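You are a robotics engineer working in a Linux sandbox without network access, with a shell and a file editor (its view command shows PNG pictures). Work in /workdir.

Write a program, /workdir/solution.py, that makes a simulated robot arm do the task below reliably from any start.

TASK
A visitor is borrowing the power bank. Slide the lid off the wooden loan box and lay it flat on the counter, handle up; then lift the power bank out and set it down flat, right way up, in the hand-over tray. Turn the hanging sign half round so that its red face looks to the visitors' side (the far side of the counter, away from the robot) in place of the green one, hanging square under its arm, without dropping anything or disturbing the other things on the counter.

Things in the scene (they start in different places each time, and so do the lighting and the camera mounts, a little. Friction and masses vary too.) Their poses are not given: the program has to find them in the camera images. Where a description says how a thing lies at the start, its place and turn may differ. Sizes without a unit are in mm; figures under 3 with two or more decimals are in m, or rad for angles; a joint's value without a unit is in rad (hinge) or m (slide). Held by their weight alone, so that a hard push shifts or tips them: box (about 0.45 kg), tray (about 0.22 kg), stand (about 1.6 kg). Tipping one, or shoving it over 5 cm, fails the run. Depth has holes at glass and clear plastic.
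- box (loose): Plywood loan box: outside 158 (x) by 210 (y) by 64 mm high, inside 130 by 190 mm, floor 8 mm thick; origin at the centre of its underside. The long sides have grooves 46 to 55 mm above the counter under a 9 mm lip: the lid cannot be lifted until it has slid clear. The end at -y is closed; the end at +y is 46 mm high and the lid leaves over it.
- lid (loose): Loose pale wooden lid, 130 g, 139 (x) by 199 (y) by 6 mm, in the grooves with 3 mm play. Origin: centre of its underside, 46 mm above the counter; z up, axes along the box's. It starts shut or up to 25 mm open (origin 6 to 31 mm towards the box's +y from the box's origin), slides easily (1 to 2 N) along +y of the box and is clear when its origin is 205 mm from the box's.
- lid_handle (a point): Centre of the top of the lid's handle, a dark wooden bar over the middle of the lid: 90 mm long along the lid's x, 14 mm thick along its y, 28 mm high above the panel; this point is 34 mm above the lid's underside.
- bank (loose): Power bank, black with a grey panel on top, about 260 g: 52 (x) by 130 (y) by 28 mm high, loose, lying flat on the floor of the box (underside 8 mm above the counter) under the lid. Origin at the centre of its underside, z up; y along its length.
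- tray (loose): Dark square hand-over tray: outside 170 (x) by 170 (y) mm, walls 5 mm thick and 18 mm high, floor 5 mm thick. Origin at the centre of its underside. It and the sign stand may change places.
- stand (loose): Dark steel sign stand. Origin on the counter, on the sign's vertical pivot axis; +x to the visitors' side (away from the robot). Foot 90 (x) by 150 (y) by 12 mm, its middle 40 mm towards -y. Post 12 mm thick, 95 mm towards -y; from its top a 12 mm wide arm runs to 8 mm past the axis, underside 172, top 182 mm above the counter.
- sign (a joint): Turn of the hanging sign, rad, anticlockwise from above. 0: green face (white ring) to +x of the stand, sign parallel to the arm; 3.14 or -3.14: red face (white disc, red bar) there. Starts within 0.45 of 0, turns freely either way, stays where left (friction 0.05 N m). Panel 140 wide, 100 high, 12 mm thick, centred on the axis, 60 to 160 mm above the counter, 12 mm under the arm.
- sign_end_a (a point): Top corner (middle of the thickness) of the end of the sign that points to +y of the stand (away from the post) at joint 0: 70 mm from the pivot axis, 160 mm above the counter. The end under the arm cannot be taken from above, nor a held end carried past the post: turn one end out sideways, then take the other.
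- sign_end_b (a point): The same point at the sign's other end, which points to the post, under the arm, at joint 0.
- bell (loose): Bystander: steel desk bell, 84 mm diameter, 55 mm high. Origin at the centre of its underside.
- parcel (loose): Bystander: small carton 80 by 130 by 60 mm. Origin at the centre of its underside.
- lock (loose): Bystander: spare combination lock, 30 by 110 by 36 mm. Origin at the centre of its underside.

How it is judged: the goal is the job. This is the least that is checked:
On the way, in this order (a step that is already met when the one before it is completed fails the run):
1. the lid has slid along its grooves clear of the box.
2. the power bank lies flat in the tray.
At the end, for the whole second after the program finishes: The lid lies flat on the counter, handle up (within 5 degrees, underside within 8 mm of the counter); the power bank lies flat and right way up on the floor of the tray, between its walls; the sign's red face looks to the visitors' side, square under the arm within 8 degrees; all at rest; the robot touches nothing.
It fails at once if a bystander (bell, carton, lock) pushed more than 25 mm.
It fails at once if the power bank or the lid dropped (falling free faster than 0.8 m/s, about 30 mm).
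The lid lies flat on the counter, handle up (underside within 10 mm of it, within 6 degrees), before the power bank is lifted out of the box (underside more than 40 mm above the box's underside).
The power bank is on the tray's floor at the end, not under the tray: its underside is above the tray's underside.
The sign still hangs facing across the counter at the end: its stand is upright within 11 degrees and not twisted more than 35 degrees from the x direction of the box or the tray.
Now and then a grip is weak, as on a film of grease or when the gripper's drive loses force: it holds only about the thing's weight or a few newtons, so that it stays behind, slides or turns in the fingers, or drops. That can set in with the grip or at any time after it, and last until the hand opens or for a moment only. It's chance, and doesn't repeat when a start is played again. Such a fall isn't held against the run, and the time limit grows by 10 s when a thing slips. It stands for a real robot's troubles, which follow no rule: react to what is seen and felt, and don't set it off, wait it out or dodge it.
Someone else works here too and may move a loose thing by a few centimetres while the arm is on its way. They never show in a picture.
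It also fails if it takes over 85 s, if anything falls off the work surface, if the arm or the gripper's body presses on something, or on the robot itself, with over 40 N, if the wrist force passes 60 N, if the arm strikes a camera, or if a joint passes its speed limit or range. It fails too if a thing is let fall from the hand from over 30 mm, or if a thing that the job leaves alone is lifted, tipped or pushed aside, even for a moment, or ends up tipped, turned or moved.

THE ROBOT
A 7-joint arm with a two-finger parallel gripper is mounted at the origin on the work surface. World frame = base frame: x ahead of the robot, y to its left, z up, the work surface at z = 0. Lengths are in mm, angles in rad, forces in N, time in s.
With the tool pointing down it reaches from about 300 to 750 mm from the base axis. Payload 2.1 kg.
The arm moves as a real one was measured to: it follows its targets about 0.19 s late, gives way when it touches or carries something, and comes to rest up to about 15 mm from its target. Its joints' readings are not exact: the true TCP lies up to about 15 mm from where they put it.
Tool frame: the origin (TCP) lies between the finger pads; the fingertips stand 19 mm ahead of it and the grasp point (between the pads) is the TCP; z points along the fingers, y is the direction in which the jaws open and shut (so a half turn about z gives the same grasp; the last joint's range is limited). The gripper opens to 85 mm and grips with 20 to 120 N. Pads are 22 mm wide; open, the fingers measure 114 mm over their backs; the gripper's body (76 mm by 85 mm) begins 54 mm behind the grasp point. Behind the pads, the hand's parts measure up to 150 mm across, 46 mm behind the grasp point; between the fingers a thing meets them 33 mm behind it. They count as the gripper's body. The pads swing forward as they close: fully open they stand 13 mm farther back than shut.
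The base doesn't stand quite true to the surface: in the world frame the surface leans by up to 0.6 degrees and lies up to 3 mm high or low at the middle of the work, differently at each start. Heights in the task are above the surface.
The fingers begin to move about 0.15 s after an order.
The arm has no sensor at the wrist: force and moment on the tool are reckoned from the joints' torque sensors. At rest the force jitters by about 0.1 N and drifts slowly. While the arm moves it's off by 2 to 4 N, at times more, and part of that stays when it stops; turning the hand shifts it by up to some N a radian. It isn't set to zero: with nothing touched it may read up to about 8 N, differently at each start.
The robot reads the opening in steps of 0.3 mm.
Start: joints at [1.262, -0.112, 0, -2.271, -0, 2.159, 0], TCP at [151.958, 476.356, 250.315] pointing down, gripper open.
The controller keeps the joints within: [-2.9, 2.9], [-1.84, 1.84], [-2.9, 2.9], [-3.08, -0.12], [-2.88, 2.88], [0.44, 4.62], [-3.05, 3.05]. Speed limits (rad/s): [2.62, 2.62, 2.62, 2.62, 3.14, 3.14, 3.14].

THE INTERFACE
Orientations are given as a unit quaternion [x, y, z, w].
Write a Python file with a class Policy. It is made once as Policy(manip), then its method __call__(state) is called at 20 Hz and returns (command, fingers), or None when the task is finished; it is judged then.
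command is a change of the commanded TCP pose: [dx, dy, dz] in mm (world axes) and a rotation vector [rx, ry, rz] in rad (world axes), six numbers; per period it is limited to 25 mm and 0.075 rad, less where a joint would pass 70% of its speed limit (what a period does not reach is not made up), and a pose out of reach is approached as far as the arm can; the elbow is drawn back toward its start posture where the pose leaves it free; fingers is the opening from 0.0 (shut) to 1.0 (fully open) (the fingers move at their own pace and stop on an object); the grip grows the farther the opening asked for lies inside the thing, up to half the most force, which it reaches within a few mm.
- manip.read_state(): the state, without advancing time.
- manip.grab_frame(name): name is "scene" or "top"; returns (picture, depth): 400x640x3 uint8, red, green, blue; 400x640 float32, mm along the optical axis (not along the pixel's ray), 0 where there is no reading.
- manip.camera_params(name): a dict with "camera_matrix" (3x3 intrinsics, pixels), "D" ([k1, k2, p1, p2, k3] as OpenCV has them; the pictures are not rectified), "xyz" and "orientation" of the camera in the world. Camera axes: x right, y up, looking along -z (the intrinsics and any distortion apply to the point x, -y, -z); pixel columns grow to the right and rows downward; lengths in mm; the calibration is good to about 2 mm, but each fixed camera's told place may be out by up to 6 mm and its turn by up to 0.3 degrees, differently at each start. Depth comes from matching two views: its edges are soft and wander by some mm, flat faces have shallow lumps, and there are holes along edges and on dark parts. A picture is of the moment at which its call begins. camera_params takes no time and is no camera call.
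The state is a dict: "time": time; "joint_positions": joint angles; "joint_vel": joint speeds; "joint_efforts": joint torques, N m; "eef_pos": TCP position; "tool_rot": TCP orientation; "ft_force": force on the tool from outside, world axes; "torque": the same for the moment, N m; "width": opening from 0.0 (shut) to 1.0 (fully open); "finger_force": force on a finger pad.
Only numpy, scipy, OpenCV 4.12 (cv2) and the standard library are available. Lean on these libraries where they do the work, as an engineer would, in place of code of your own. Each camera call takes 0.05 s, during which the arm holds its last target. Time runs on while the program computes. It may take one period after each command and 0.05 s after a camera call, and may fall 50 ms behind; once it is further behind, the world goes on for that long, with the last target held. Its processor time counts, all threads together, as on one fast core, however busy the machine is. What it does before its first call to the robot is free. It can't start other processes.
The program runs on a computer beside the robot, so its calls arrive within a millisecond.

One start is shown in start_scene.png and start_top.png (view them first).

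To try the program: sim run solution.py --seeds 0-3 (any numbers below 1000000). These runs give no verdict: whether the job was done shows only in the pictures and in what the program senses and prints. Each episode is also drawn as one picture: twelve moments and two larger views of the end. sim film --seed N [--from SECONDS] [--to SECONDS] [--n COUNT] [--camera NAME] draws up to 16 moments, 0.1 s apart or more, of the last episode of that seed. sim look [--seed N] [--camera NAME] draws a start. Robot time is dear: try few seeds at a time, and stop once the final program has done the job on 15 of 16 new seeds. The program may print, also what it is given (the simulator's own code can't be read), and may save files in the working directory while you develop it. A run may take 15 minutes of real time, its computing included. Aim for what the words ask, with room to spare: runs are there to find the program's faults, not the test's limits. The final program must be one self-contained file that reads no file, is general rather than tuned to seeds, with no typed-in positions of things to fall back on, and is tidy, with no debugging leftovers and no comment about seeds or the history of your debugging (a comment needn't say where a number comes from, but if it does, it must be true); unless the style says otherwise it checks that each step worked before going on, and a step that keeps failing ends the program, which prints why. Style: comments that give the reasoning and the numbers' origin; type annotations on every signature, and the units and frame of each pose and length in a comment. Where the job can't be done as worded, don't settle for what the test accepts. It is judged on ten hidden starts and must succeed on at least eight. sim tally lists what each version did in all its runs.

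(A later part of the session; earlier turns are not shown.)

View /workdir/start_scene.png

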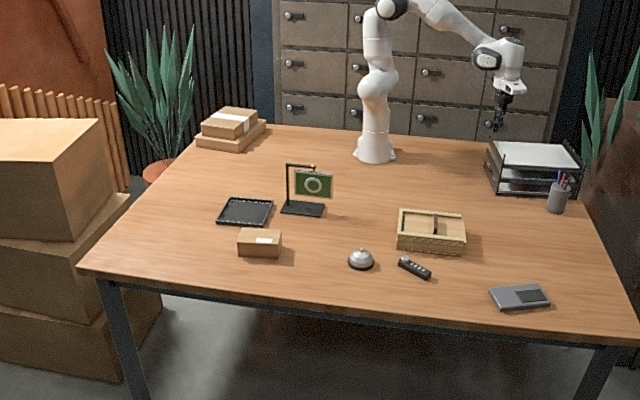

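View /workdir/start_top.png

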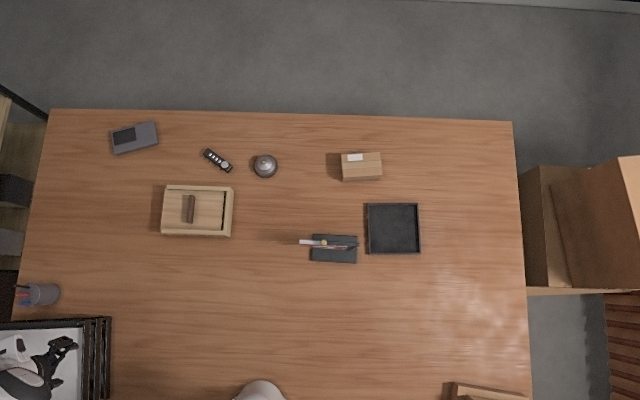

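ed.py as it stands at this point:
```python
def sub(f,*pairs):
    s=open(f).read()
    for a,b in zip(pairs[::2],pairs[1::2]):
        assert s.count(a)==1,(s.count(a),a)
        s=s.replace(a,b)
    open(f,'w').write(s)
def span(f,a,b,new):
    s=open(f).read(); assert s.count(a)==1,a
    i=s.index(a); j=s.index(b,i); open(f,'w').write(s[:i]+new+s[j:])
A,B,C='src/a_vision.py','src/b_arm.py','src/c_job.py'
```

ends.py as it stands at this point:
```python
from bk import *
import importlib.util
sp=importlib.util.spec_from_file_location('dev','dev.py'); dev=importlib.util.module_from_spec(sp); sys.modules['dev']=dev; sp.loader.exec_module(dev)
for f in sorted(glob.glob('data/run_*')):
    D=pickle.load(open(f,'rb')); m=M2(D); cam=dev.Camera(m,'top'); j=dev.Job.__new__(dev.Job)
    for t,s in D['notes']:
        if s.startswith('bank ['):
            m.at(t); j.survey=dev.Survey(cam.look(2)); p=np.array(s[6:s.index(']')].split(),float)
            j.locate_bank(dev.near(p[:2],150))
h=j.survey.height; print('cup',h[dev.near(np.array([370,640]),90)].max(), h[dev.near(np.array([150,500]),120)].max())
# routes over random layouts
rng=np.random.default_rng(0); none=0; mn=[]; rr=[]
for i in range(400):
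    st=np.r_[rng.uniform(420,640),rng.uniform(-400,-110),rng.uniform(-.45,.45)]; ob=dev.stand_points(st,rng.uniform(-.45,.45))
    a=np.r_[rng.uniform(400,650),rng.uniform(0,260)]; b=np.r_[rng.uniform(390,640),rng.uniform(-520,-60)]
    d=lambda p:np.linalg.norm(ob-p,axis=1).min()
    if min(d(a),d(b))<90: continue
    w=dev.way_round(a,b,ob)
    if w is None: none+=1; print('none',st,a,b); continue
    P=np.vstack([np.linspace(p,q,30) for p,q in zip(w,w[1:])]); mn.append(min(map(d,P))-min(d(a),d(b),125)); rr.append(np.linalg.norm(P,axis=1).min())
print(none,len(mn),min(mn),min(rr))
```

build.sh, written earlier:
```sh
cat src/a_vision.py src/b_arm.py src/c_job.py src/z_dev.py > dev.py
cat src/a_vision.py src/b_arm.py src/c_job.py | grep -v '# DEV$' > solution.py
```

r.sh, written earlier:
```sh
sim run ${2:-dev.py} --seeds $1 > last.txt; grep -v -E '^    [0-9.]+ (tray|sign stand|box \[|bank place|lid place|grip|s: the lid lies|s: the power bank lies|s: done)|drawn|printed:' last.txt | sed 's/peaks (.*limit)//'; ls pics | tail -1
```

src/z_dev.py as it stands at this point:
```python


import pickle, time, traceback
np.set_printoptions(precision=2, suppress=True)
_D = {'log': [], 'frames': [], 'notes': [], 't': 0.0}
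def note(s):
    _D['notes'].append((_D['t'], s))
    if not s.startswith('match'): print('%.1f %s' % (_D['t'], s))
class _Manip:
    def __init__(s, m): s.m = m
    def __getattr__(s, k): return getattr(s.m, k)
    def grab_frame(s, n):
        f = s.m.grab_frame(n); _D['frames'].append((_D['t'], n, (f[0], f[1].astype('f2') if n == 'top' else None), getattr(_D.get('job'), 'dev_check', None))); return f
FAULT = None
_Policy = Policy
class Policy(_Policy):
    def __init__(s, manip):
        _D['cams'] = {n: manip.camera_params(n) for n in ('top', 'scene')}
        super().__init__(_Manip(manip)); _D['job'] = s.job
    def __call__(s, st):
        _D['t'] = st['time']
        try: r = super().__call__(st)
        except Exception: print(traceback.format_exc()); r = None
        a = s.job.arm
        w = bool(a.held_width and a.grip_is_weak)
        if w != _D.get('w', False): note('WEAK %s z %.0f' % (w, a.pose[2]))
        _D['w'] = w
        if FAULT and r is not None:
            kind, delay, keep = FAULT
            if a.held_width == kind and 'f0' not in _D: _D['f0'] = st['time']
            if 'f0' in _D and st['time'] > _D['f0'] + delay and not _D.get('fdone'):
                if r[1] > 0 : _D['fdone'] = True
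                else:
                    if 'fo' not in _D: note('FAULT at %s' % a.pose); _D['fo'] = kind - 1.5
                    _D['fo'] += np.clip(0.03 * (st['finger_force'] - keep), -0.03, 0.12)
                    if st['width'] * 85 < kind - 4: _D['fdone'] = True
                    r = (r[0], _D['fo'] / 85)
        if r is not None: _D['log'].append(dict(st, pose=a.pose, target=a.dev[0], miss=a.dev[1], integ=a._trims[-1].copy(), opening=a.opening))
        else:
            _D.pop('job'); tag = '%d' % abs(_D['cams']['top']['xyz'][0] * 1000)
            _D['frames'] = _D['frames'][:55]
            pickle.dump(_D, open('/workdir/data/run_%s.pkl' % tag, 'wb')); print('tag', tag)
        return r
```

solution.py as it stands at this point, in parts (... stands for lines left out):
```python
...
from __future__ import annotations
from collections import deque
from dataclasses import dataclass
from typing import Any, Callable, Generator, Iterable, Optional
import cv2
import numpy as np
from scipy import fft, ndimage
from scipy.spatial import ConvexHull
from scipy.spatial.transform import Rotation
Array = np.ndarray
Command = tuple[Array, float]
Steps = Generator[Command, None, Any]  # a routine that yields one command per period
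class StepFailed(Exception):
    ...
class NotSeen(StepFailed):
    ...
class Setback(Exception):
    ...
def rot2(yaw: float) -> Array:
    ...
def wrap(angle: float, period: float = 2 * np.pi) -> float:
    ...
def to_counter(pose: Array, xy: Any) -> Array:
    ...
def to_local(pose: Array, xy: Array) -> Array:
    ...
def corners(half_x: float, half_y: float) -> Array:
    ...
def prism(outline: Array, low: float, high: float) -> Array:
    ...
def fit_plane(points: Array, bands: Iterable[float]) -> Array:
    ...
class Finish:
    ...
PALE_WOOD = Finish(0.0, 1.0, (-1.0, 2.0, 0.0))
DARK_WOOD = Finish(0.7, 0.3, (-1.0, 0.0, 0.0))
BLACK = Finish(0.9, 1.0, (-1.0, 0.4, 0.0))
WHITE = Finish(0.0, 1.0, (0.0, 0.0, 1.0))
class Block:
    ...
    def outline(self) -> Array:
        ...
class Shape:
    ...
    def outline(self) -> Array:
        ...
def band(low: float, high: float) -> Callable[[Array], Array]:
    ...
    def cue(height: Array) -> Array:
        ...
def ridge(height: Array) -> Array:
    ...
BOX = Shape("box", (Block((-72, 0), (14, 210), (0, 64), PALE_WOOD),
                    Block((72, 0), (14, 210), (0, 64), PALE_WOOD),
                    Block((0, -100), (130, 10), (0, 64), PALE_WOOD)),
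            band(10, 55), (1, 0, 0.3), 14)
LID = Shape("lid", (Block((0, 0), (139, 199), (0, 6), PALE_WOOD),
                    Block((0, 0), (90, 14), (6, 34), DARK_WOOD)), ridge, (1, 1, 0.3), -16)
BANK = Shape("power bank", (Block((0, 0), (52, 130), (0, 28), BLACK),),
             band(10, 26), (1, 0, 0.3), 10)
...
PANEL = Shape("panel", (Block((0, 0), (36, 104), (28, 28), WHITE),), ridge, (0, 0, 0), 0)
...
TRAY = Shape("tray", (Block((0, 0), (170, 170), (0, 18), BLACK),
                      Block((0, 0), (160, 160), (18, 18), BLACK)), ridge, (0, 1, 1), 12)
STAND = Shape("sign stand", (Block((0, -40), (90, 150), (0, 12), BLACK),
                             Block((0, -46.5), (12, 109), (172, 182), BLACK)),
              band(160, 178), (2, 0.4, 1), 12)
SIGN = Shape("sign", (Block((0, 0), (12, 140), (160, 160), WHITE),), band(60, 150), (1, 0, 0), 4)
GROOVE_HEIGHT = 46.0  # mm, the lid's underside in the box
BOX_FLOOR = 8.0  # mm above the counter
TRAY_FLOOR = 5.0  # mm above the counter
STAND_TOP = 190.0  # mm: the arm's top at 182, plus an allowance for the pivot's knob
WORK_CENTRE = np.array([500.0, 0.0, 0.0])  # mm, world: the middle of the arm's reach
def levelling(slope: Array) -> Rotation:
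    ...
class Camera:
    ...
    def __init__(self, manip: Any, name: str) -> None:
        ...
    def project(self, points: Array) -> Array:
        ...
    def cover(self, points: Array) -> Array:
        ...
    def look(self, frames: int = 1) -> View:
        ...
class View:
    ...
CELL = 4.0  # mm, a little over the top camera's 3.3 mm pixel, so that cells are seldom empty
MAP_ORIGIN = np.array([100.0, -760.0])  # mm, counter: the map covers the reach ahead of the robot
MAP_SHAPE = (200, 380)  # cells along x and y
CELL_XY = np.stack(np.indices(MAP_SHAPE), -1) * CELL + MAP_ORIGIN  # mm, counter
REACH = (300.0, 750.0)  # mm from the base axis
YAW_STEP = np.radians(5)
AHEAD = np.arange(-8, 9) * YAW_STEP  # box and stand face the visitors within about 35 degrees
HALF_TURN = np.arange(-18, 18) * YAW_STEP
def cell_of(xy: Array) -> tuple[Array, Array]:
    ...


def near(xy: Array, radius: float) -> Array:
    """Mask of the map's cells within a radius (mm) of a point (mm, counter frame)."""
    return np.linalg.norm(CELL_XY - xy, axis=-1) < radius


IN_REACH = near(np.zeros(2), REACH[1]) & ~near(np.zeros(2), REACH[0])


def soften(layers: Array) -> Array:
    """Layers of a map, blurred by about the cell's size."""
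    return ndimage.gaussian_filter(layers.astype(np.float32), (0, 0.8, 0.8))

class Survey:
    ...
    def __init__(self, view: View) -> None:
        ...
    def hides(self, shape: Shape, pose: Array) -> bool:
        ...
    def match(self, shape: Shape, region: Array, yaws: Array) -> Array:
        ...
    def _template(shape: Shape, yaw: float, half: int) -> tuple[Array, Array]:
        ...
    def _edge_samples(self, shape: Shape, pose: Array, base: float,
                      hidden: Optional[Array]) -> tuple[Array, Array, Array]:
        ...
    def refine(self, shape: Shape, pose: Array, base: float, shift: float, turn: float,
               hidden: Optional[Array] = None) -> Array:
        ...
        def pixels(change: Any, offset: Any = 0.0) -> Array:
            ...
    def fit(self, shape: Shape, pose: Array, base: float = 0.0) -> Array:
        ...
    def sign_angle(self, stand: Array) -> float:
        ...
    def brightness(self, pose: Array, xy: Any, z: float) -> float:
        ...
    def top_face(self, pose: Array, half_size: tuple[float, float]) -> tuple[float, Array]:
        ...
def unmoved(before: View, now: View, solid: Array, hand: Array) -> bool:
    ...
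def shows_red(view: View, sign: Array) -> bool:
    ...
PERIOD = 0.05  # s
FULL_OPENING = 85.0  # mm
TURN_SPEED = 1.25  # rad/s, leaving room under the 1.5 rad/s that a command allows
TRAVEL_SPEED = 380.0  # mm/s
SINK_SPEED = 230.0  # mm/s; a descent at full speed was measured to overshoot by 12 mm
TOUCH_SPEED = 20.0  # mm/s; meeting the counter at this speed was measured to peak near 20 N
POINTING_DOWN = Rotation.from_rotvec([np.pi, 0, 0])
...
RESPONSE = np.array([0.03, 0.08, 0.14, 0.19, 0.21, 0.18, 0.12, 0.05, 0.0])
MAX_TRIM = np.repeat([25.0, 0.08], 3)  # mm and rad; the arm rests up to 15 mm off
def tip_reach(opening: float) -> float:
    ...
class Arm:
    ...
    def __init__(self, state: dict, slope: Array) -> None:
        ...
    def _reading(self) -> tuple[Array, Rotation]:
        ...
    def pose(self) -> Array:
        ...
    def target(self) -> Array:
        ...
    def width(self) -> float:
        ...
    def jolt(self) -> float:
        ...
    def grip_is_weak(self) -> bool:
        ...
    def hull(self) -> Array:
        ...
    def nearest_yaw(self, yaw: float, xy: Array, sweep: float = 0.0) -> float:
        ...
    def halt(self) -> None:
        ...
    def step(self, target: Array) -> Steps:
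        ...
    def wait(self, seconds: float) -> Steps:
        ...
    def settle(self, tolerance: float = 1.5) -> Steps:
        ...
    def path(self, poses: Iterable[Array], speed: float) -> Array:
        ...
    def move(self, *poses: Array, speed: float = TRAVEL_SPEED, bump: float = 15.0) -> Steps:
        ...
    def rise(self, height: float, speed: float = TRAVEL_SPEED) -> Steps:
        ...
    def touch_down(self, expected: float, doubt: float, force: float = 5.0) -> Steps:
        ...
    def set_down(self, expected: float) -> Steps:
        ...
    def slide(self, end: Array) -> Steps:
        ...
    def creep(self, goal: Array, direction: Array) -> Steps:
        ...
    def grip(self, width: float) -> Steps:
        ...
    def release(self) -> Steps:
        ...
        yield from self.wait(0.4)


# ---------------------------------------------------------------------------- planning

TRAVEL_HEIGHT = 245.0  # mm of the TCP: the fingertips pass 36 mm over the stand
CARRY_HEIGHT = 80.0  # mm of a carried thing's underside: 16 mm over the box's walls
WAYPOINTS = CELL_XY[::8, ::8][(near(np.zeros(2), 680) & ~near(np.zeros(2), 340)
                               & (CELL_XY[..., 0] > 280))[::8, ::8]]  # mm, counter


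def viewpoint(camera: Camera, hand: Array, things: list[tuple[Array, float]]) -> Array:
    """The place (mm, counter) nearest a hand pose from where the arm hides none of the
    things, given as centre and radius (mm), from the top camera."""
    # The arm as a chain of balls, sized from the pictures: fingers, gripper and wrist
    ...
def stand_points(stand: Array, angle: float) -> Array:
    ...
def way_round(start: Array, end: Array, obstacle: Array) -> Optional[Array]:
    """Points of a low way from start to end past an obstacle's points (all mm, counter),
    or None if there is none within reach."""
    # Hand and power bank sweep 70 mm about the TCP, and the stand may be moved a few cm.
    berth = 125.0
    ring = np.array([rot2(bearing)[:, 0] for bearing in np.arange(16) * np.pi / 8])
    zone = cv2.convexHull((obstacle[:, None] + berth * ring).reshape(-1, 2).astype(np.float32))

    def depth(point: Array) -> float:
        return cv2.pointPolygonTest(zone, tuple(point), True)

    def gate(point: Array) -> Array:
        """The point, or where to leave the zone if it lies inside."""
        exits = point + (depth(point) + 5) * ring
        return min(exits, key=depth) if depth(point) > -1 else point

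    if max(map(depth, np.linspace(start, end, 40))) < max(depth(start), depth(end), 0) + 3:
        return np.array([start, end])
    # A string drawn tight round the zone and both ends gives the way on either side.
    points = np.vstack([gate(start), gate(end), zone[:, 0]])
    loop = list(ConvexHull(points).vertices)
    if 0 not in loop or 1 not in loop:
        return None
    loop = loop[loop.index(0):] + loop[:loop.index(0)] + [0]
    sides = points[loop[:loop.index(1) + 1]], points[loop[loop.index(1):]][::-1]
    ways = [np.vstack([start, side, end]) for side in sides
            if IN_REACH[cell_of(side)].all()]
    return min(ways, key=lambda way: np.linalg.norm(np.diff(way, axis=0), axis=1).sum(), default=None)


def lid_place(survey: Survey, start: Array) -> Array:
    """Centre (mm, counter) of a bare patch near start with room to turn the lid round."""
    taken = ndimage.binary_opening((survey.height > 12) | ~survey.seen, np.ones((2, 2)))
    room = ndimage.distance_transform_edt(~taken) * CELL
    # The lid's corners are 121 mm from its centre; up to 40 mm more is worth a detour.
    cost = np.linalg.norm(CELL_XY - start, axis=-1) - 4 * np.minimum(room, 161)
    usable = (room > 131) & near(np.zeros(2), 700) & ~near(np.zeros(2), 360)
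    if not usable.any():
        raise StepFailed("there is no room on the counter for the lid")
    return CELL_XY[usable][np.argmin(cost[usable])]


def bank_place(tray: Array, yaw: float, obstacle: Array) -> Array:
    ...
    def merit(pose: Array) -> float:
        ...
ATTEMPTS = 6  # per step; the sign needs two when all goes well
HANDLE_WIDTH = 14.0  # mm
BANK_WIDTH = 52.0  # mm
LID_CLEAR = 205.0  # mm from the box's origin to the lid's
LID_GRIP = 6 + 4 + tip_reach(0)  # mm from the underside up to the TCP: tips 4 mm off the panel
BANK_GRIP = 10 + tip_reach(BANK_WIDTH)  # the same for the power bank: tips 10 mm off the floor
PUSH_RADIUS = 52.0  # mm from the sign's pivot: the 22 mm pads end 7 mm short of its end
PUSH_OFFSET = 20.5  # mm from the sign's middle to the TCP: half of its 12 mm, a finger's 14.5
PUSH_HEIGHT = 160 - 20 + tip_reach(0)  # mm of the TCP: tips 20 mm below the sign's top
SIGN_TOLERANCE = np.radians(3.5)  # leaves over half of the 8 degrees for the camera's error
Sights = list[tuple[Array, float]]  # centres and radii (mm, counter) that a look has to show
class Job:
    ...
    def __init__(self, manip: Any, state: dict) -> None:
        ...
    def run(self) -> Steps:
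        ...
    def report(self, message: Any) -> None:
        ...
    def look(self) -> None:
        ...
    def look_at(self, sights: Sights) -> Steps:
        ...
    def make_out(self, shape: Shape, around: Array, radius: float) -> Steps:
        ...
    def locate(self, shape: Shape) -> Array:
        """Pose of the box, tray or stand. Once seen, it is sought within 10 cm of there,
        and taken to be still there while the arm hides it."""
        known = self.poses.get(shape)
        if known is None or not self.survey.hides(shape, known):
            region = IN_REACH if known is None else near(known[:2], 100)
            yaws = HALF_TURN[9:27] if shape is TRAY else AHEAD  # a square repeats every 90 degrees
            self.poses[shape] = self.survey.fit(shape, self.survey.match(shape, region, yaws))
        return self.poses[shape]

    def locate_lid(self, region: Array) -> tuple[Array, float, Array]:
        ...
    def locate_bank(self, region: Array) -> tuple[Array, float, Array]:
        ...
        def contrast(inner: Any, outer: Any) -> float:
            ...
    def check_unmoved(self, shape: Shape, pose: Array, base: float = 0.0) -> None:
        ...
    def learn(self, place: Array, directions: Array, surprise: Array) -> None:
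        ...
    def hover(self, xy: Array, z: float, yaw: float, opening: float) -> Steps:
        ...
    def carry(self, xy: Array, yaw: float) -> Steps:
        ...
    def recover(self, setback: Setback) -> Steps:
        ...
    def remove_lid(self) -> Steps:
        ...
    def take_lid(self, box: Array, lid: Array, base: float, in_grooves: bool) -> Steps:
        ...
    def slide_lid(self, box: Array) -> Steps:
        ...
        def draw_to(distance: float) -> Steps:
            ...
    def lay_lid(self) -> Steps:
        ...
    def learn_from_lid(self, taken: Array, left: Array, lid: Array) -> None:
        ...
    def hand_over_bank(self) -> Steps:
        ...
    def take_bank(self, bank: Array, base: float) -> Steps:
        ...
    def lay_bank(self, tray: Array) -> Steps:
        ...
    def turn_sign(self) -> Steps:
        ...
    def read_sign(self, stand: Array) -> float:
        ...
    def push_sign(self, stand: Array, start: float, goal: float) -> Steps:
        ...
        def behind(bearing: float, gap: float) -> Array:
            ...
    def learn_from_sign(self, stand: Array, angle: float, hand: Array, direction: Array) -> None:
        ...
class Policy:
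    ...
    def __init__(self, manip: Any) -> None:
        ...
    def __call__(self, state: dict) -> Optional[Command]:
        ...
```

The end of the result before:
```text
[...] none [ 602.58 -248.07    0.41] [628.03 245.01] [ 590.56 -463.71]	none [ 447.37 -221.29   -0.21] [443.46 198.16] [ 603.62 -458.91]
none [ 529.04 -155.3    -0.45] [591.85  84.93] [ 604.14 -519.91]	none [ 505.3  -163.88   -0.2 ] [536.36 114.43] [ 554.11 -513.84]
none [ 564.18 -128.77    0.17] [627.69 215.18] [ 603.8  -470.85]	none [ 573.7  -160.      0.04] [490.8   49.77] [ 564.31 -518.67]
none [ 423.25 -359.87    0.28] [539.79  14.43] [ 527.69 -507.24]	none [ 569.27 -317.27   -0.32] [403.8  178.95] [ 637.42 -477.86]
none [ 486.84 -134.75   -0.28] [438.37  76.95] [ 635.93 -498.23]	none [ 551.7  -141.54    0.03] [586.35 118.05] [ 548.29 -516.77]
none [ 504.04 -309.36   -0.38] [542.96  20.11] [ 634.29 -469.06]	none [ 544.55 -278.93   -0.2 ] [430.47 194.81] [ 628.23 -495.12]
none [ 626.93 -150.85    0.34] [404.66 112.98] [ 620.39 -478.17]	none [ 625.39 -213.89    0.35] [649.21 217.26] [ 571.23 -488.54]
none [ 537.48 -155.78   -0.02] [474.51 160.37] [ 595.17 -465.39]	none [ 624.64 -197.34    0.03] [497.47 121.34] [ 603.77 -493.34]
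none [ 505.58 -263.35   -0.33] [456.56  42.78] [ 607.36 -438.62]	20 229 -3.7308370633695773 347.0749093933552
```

```bash
cd /workdir; python3 - <<'E'
from ed import *
span(C,"    ways = [np.vstack","\n\ndef lid_place",'''    ways = [np.vstack([start, side, end]) for side in sides if IN_REACH[cell_of(side[1:-1])].all()]

    def cost(way: Array) -> float:
        """Length (mm), plus a toll for the visitors' side, where other things lie."""
        return np.linalg.norm(np.diff(way, axis=0), axis=1).sum() + way[1:-1, 0].mean()

    return min(ways, key=cost, default=None)
''')
sub(C,"region = IN_REACH if known","region = near(np.zeros(2), REACH[1] + 30) & ~near(np.zeros(2), REACH[0]) if known")
sub(C,"            region = near(np.zeros(2), REACH[1] + 30) & ~near(np.zeros(2), REACH[0]) if known is None","            region = within(REACH[0], REACH[1] + 30) if known is None",
"near(np.zeros(2), 700) & ~near(np.zeros(2), 360)","within(360, 700)",
'''WAYPOINTS = CELL_XY[::8, ::8][(near(np.zeros(2), 680) & ~near(np.zeros(2), 340)
                               & (CELL_XY[..., 0] > 280))[::8, ::8]]  # mm, counter''','''# Places (mm, counter) where the hand may wait: well within reach, and ahead of the robot.
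WAYPOINTS = CELL_XY[::8, ::8][(within(340, 680) & (CELL_XY[..., 0] > 280))[::8, ::8]]''')
sub(A,"IN_REACH = near(np.zeros(2), REACH[1]) & ~near(np.zeros(2), REACH[0])",'''def within(inner: float, outer: float) -> Array:
    """Mask of the map's cells between two distances (mm) from the robot's base."""
    return near(np.zeros(2), outer) & ~near(np.zeros(2), inner)


IN_REACH = within(*REACH)''')
E
sh build.sh; python3 ends.py | tail -4
cat > ft.sh <<'E'
sed "s/^FAULT = None/FAULT = $2/" dev.py > fault.py; echo "== FAULT $2"; sh r.sh $1 fault.py | grep -v -E "unmoved|end cues|learn|sign -?[0-9]|bank in box"
E
sh ft.sh 8 "(52,1.7,0.5)"; sh ft.sh 10 "(52,2.0,1.8)"; sh ft.sh 5 "(14,2.55,0.1)"
```

```text
none [ 490.33 -345.62    0.16] [544.42 156.58] [ 630.61 -486.76]
none [ 423.25 -359.87    0.28] [539.79  14.43] [ 527.69 -507.24]
none [ 569.27 -317.27   -0.32] [403.8  178.95] [ 637.42 -477.86]
3 246 -3.7308370633695773 305.62326437740273
== FAULT (52,1.7,0.5)
seed 8: stopped at 37.42 s: the arm or the gripper's body pressed on something with over 40 N (gripper body on stand_c2) (37.42 s, 0.98 s of it while the program computed)
  : {'wrist_N': 33.29, 'joint_speed': 0.41}; upsets: ['tray was moved 16 mm at 24.1 s']
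    0.1 lid [577.7  272.67   0.18] base 45.9 tilt [1.29 0.12]
    5.4 touch lid 7.7
    9.9 box after slide [-7.67  1.33 -0.  ]
    13.1 set down 4.4
    15.2 lid [438.2  542.77  -1.41] base -0.7 tilt [0.64 0.82]
    15.2 bank [553.97 254.41   0.14] base 8.1 tilt [3.06 0.39] face 3.3 lights [2.2  0.72]
    21.5 way [[554.0, 254.0], [554.0, 254.0], [390.0, -46.0], [377.0, -109.0], [368.0, -156.0], [357.0, -232.0], [366.0, -280.0], [458.0, -435.0], [458.0, -435.0]]
    22.2 FAULT at [521.4  177.49  99.73   1.67]
    22.8 WEAK True z 106
    25.6 s: the tray has been moved; looking again
    25.6 way [[458.0, -435.0], [292.0, -600.0]]
    27.1 way [[292.0, -600.0], [466.0, -423.0]]
    31.1 set down -11.2
    31.2 WEAK False z 19
    33.6 s: too little depth on a thing to tell how it lies; looking more widely
    35.3 bank [ 504.96 -188.03   -0.15] base 5.8 tilt [16.86  4.21] face 1.9 lights [2.82 0.83]
1 run
film_9_1.png
== FAULT (52,2.0,1.8)
seed 10: ran (67.11 s, 1.16 s of it while the program computed)
  : {'wrist_N': 6.27, 'joint_speed': 0.53}
    0.1 lid [630.8  166.3   -0.05] base 45.4 tilt [0.24 0.94]
    5.0 touch lid 10.2
    9.5 box after slide [-7.93  7.53 -0.02]
    12.8 set down 2.4
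    15.0 lid [535.57 456.     1.5 ] base 0.3 tilt [0.4  0.69]
    15.0 bank [630.07 175.34  -0.1 ] base 8.5 tilt [0.16 0.31] face 2.1 lights [1.64 0.98]
    21.5 way [[630.0, 175.0], [630.0, 175.0], [614.0, -228.0], [604.0, -276.0], [515.0, -450.0], [515.0, -450.0]]
    22.5 FAULT at [624.28 -10.45 104.72   1.51]
    23.1 WEAK True z 109
    26.8 set down -9.0
    26.9 WEAK False z 21
    29.2 s: too little depth on a thing to tell how it lies; looking more widely
    30.6 bank [ 585.67 -257.75    0.17] base -1.6 tilt [4.34 0.77] face 2.9 lights [1.9  0.94]
    37.4 way [[586.0, -258.0], [515.0, -450.0]]
    40.8 set down -1.3
    43.2 bank [ 519.63 -446.48    0.07] base 3.4 tilt [0.42 0.41] face 3.4 lights [1.67 0.85]
    65.5 s: the sign is red, 0.1 degrees off square
    tag 406373
1 run
film_9_1.png
== FAULT (14,2.55,0.1)
seed 5: ran (58.48 s, 1.53 s of it while the program computed)
  : {'wrist_N': 8.76, 'joint_speed': 0.37}
    0.1 lid [546.27 215.1   -0.  ] base 45.9 tilt [0.92 0.87]
    5.1 touch lid 7.1
    9.1 FAULT at [533.96 396.17  76.35   0.01]
    9.6 box after slide [-5.57  2.23 -0.  ]
    9.9 WEAK True z 71
    13.1 set down -2.3
    13.2 WEAK False z 27
    15.3 lid [538.   446.43  -0.01] base -0.1 tilt [0.47 0.14]
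    15.3 bank [521.16 217.36  -0.04] base 8.5 tilt [0.86 2.27] face 3.3 lights [1.64 0.86]
    19.8 s: the hand bumped into something; looking again
    21.6 bank [522.27 217.2   -0.04] base 7.6 tilt [0.25 0.49] face 3.1 lights [1.51 0.99]
    25.3 s: the hand bumped into something; looking again
    27.1 bank [524.2  217.53  -0.04] base 7.7 tilt [0.93 1.16] face 3.0 lights [1.32 0.94]
    32.4 way [[524.0, 218.0], [639.0, -249.0]]
    37.4 set down 2.1
    39.8 bank [ 633.38 -241.66   -0.1 ] base 4.7 tilt [0.04 0.51] face 3.1 lights [2.06 0.77]
    56.9 s: the sign is red, 0.6 degrees off square
    tag 371107
1 run
film_9_1.png
```

```bash
cd /workdir; sim film --seed 8 --from 22 --to 37.4 --n 9 --camera top; python3 - <<'E'
import pickle,numpy as np
np.set_printoptions(precision=2,suppress=True,linewidth=200)
D=pickle.load(open('data/run_371107.pkl','rb'))
for l in D['log']:
    if 19.2<l['time']<20.0 or 24.9<l['time']<25.5 or 29.8<l['time']<30.9: print('%.2f'%l['time'],l['pose'],l['ft_force'],l['torque'],l['finger_force'])
E
```

```text
picture: /workdir/pics/part_0_8.png
19.23 [519.32 217.05  79.41   1.53] [-1.67 -1.54  1.82] [-0.71  0.86  0.11] 0.0
19.27 [519.84 217.3   76.32   1.53] [-1.56 -1.61  2.24] [-0.74  0.84  0.13] 0.0
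19.32 [520.36 217.56  73.37   1.53] [-1.01 -1.82  1.68] [-0.8   0.61  0.23] 0.0
19.38 [520.8  217.75  70.54   1.53] [-0.27 -1.43  1.41] [-0.67  0.39  0.25] 0.0
19.43 [521.15 217.89  67.84   1.53] [-0.18 -2.18  1.9 ] [-0.89  0.38  0.36] 0.0
19.48 [521.42 217.97  65.28   1.53] [ 0.2  -2.74  1.84] [-1.11  0.29  0.53] 0.0
19.52 [521.63 218.    62.82   1.53] [ 0.31 -3.13  1.66] [-1.18  0.24  0.58] 0.0
19.57 [521.77 217.99  60.44   1.53] [ 0.73 -2.71  2.48] [-1.15  0.26  0.58] 0.0
19.62 [521.86 217.94  58.1    1.53] [ 1.04 -2.39  2.2 ] [-1.08  0.1   0.58] 0.0
19.68 [521.88 217.88  55.77   1.53] [ 0.98 -2.44  2.4 ] [-1.09  0.14  0.57] 0.0
19.73 [521.83 217.81  53.43   1.53] [ 1.39 -2.34  2.88] [-1.09  0.1   0.59] 0.0
19.77 [521.75 217.74  51.06   1.53] [ 1.69 -2.1   3.01] [-1.    0.08  0.55] 0.0
19.82 [521.65 217.68  48.67   1.53] [-0.6  -3.38 12.08] [-1.24  0.1   0.54] 6.305874165846035
19.88 [523.   217.78  48.46   1.53] [-1.43 -3.84  8.43] [-1.45  0.56  0.42] 3.0879144062055275
19.93 [523.44 217.64  48.56   1.53] [-1.45 -2.81  6.79] [-1.03  0.63  0.48] 2.582150252710562
19.98 [523.4  217.79  48.61   1.53] [-2.01 -4.23  6.52] [-1.49  0.72  0.45] 2.387650647992814
24.94 [521.69 216.63  68.69   1.53] [-0.3  -3.07 -0.33] [-0.92  0.04  0.51] 0.0
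24.99 [521.91 216.74  66.09   1.53] [-0.52 -3.13 -0.3 ] [-0.96  0.09  0.49] 0.0
25.04 [522.07 216.83  63.51   1.53] [-0.19 -2.72  0.23] [-0.89  0.06  0.49] 0.0
25.09 [522.2  216.91  60.96   1.53] [ 0.59 -3.17 -0.36] [-0.97 -0.22  0.62] 0.0
25.14 [522.3  216.99  58.43   1.53] [ 0.46 -3.58  0.61] [-1.16 -0.03  0.66] 0.0
25.19 [522.37 217.07  55.93   1.53] [ 0.86 -3.34  0.15] [-1.04 -0.22  0.66] 0.0
25.24 [522.42 217.15  53.47   1.53] [ 0.29 -3.41  0.05] [-1.1  -0.07  0.65] 0.0
25.29 [522.43 217.21  51.     1.53] [-0.3  -3.24  0.02] [-1.05  0.09  0.56] 0.0
25.34 [522.47 217.27  48.58   1.53] [-2.92 -4.61 12.89] [-1.36  0.15  0.43] 8.217409453354776
25.39 [523.96 217.27  48.61   1.53] [-2.23 -3.52  4.23] [-1.01  0.44  0.39] 2.0404229841858523
25.44 [524.26 217.17  48.6    1.53] [-2.49 -3.31  5.09] [-0.97  0.47  0.4 ] 3.0191458626359235
25.49 [524.45 217.31  48.76   1.53] [-2.4  -3.54  2.35] [-1.02  0.55  0.37] 1.4899011282250285
29.85 [523.   216.46  76.27   1.53] [-3.1  -3.47  2.16] [-1.28  1.35  0.28] 0.0
29.90 [523.4  216.66  73.67   1.53] [-2.48 -3.36  1.93] [-1.24  1.07  0.34] 0.0
29.95 [523.72 216.82  71.08   1.53] [-2.17 -3.45  1.9 ] [-1.27  1.01  0.4 ] 0.0
30.00 [523.93 216.94  68.49   1.53] [-1.33 -3.57  2.66] [-1.43  0.91  0.52] 0.0
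30.05 [524.09 217.05  65.94   1.53] [-1.35 -3.14  2.27] [-1.2   0.82  0.41] 0.0
30.10 [524.22 217.13  63.41   1.53] [-1.34 -2.6   2.36] [-1.11  0.8   0.36] 0.0
30.15 [524.34 217.21  60.92   1.53] [-0.97 -3.01  1.84] [-1.15  0.65  0.44] 0.0
30.20 [524.43 217.26  58.45   1.53] [-0.83 -2.92  1.62] [-1.11  0.52  0.46] 0.0
30.25 [524.5  217.31  56.     1.53] [-0.67 -2.48  1.5 ] [-0.93  0.49  0.36] 0.0
30.30 [524.53 217.33  53.55   1.53] [-0.73 -2.03  1.68] [-0.81  0.54  0.27] 0.0
30.35 [524.54 217.34  51.1    1.53] [-0.49 -1.69  1.44] [-0.72  0.37  0.26] 0.0
30.40 [524.52 217.35  48.65   1.53] [-0.04 -1.69  1.67] [-0.78  0.31  0.34] 0.0
30.45 [524.66 217.38  46.28   1.53] [ 0.36 -1.73  2.05] [-0.79  0.23  0.36] 0.0004197328325972194
30.50 [524.61 217.34  43.85   1.53] [ 0.77 -1.84  1.96] [-0.77  0.07  0.39] 0.11939987540245056
30.55 [524.61 217.32  41.46   1.53] [ 0.88 -1.5   1.93] [-0.67  0.04  0.34] 0.1094830990768969
30.60 [524.6  217.29  39.13   1.53] [ 0.72 -1.29  2.13] [-0.66  0.08  0.29] 0.14381383080035448
30.65 [524.6  217.27  36.96   1.53] [ 0.7  -1.76  2.08] [-0.8   0.13  0.38] 0.1584097696468234
30.70 [524.6  217.26  35.05   1.53] [ 0.43 -1.46  1.53] [-0.67  0.14  0.29] 0.16010642051696777
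30.75 [524.61 217.26  33.48   1.53] [ 0.49 -1.39  1.26] [-0.56  0.08  0.25] 0.15085636172443628
30.80 [524.64 217.31  32.47   1.53] [-1.64 -2.31  8.08] [-0.8   1.    0.32] 3.068479130815831
30.85 [524.92 217.48  32.63   1.53] [-0.17 -1.86  1.92] [-0.68  0.24  0.3 ] 0.34579662373289466
```

View /workdir/pics/part_0_8.png

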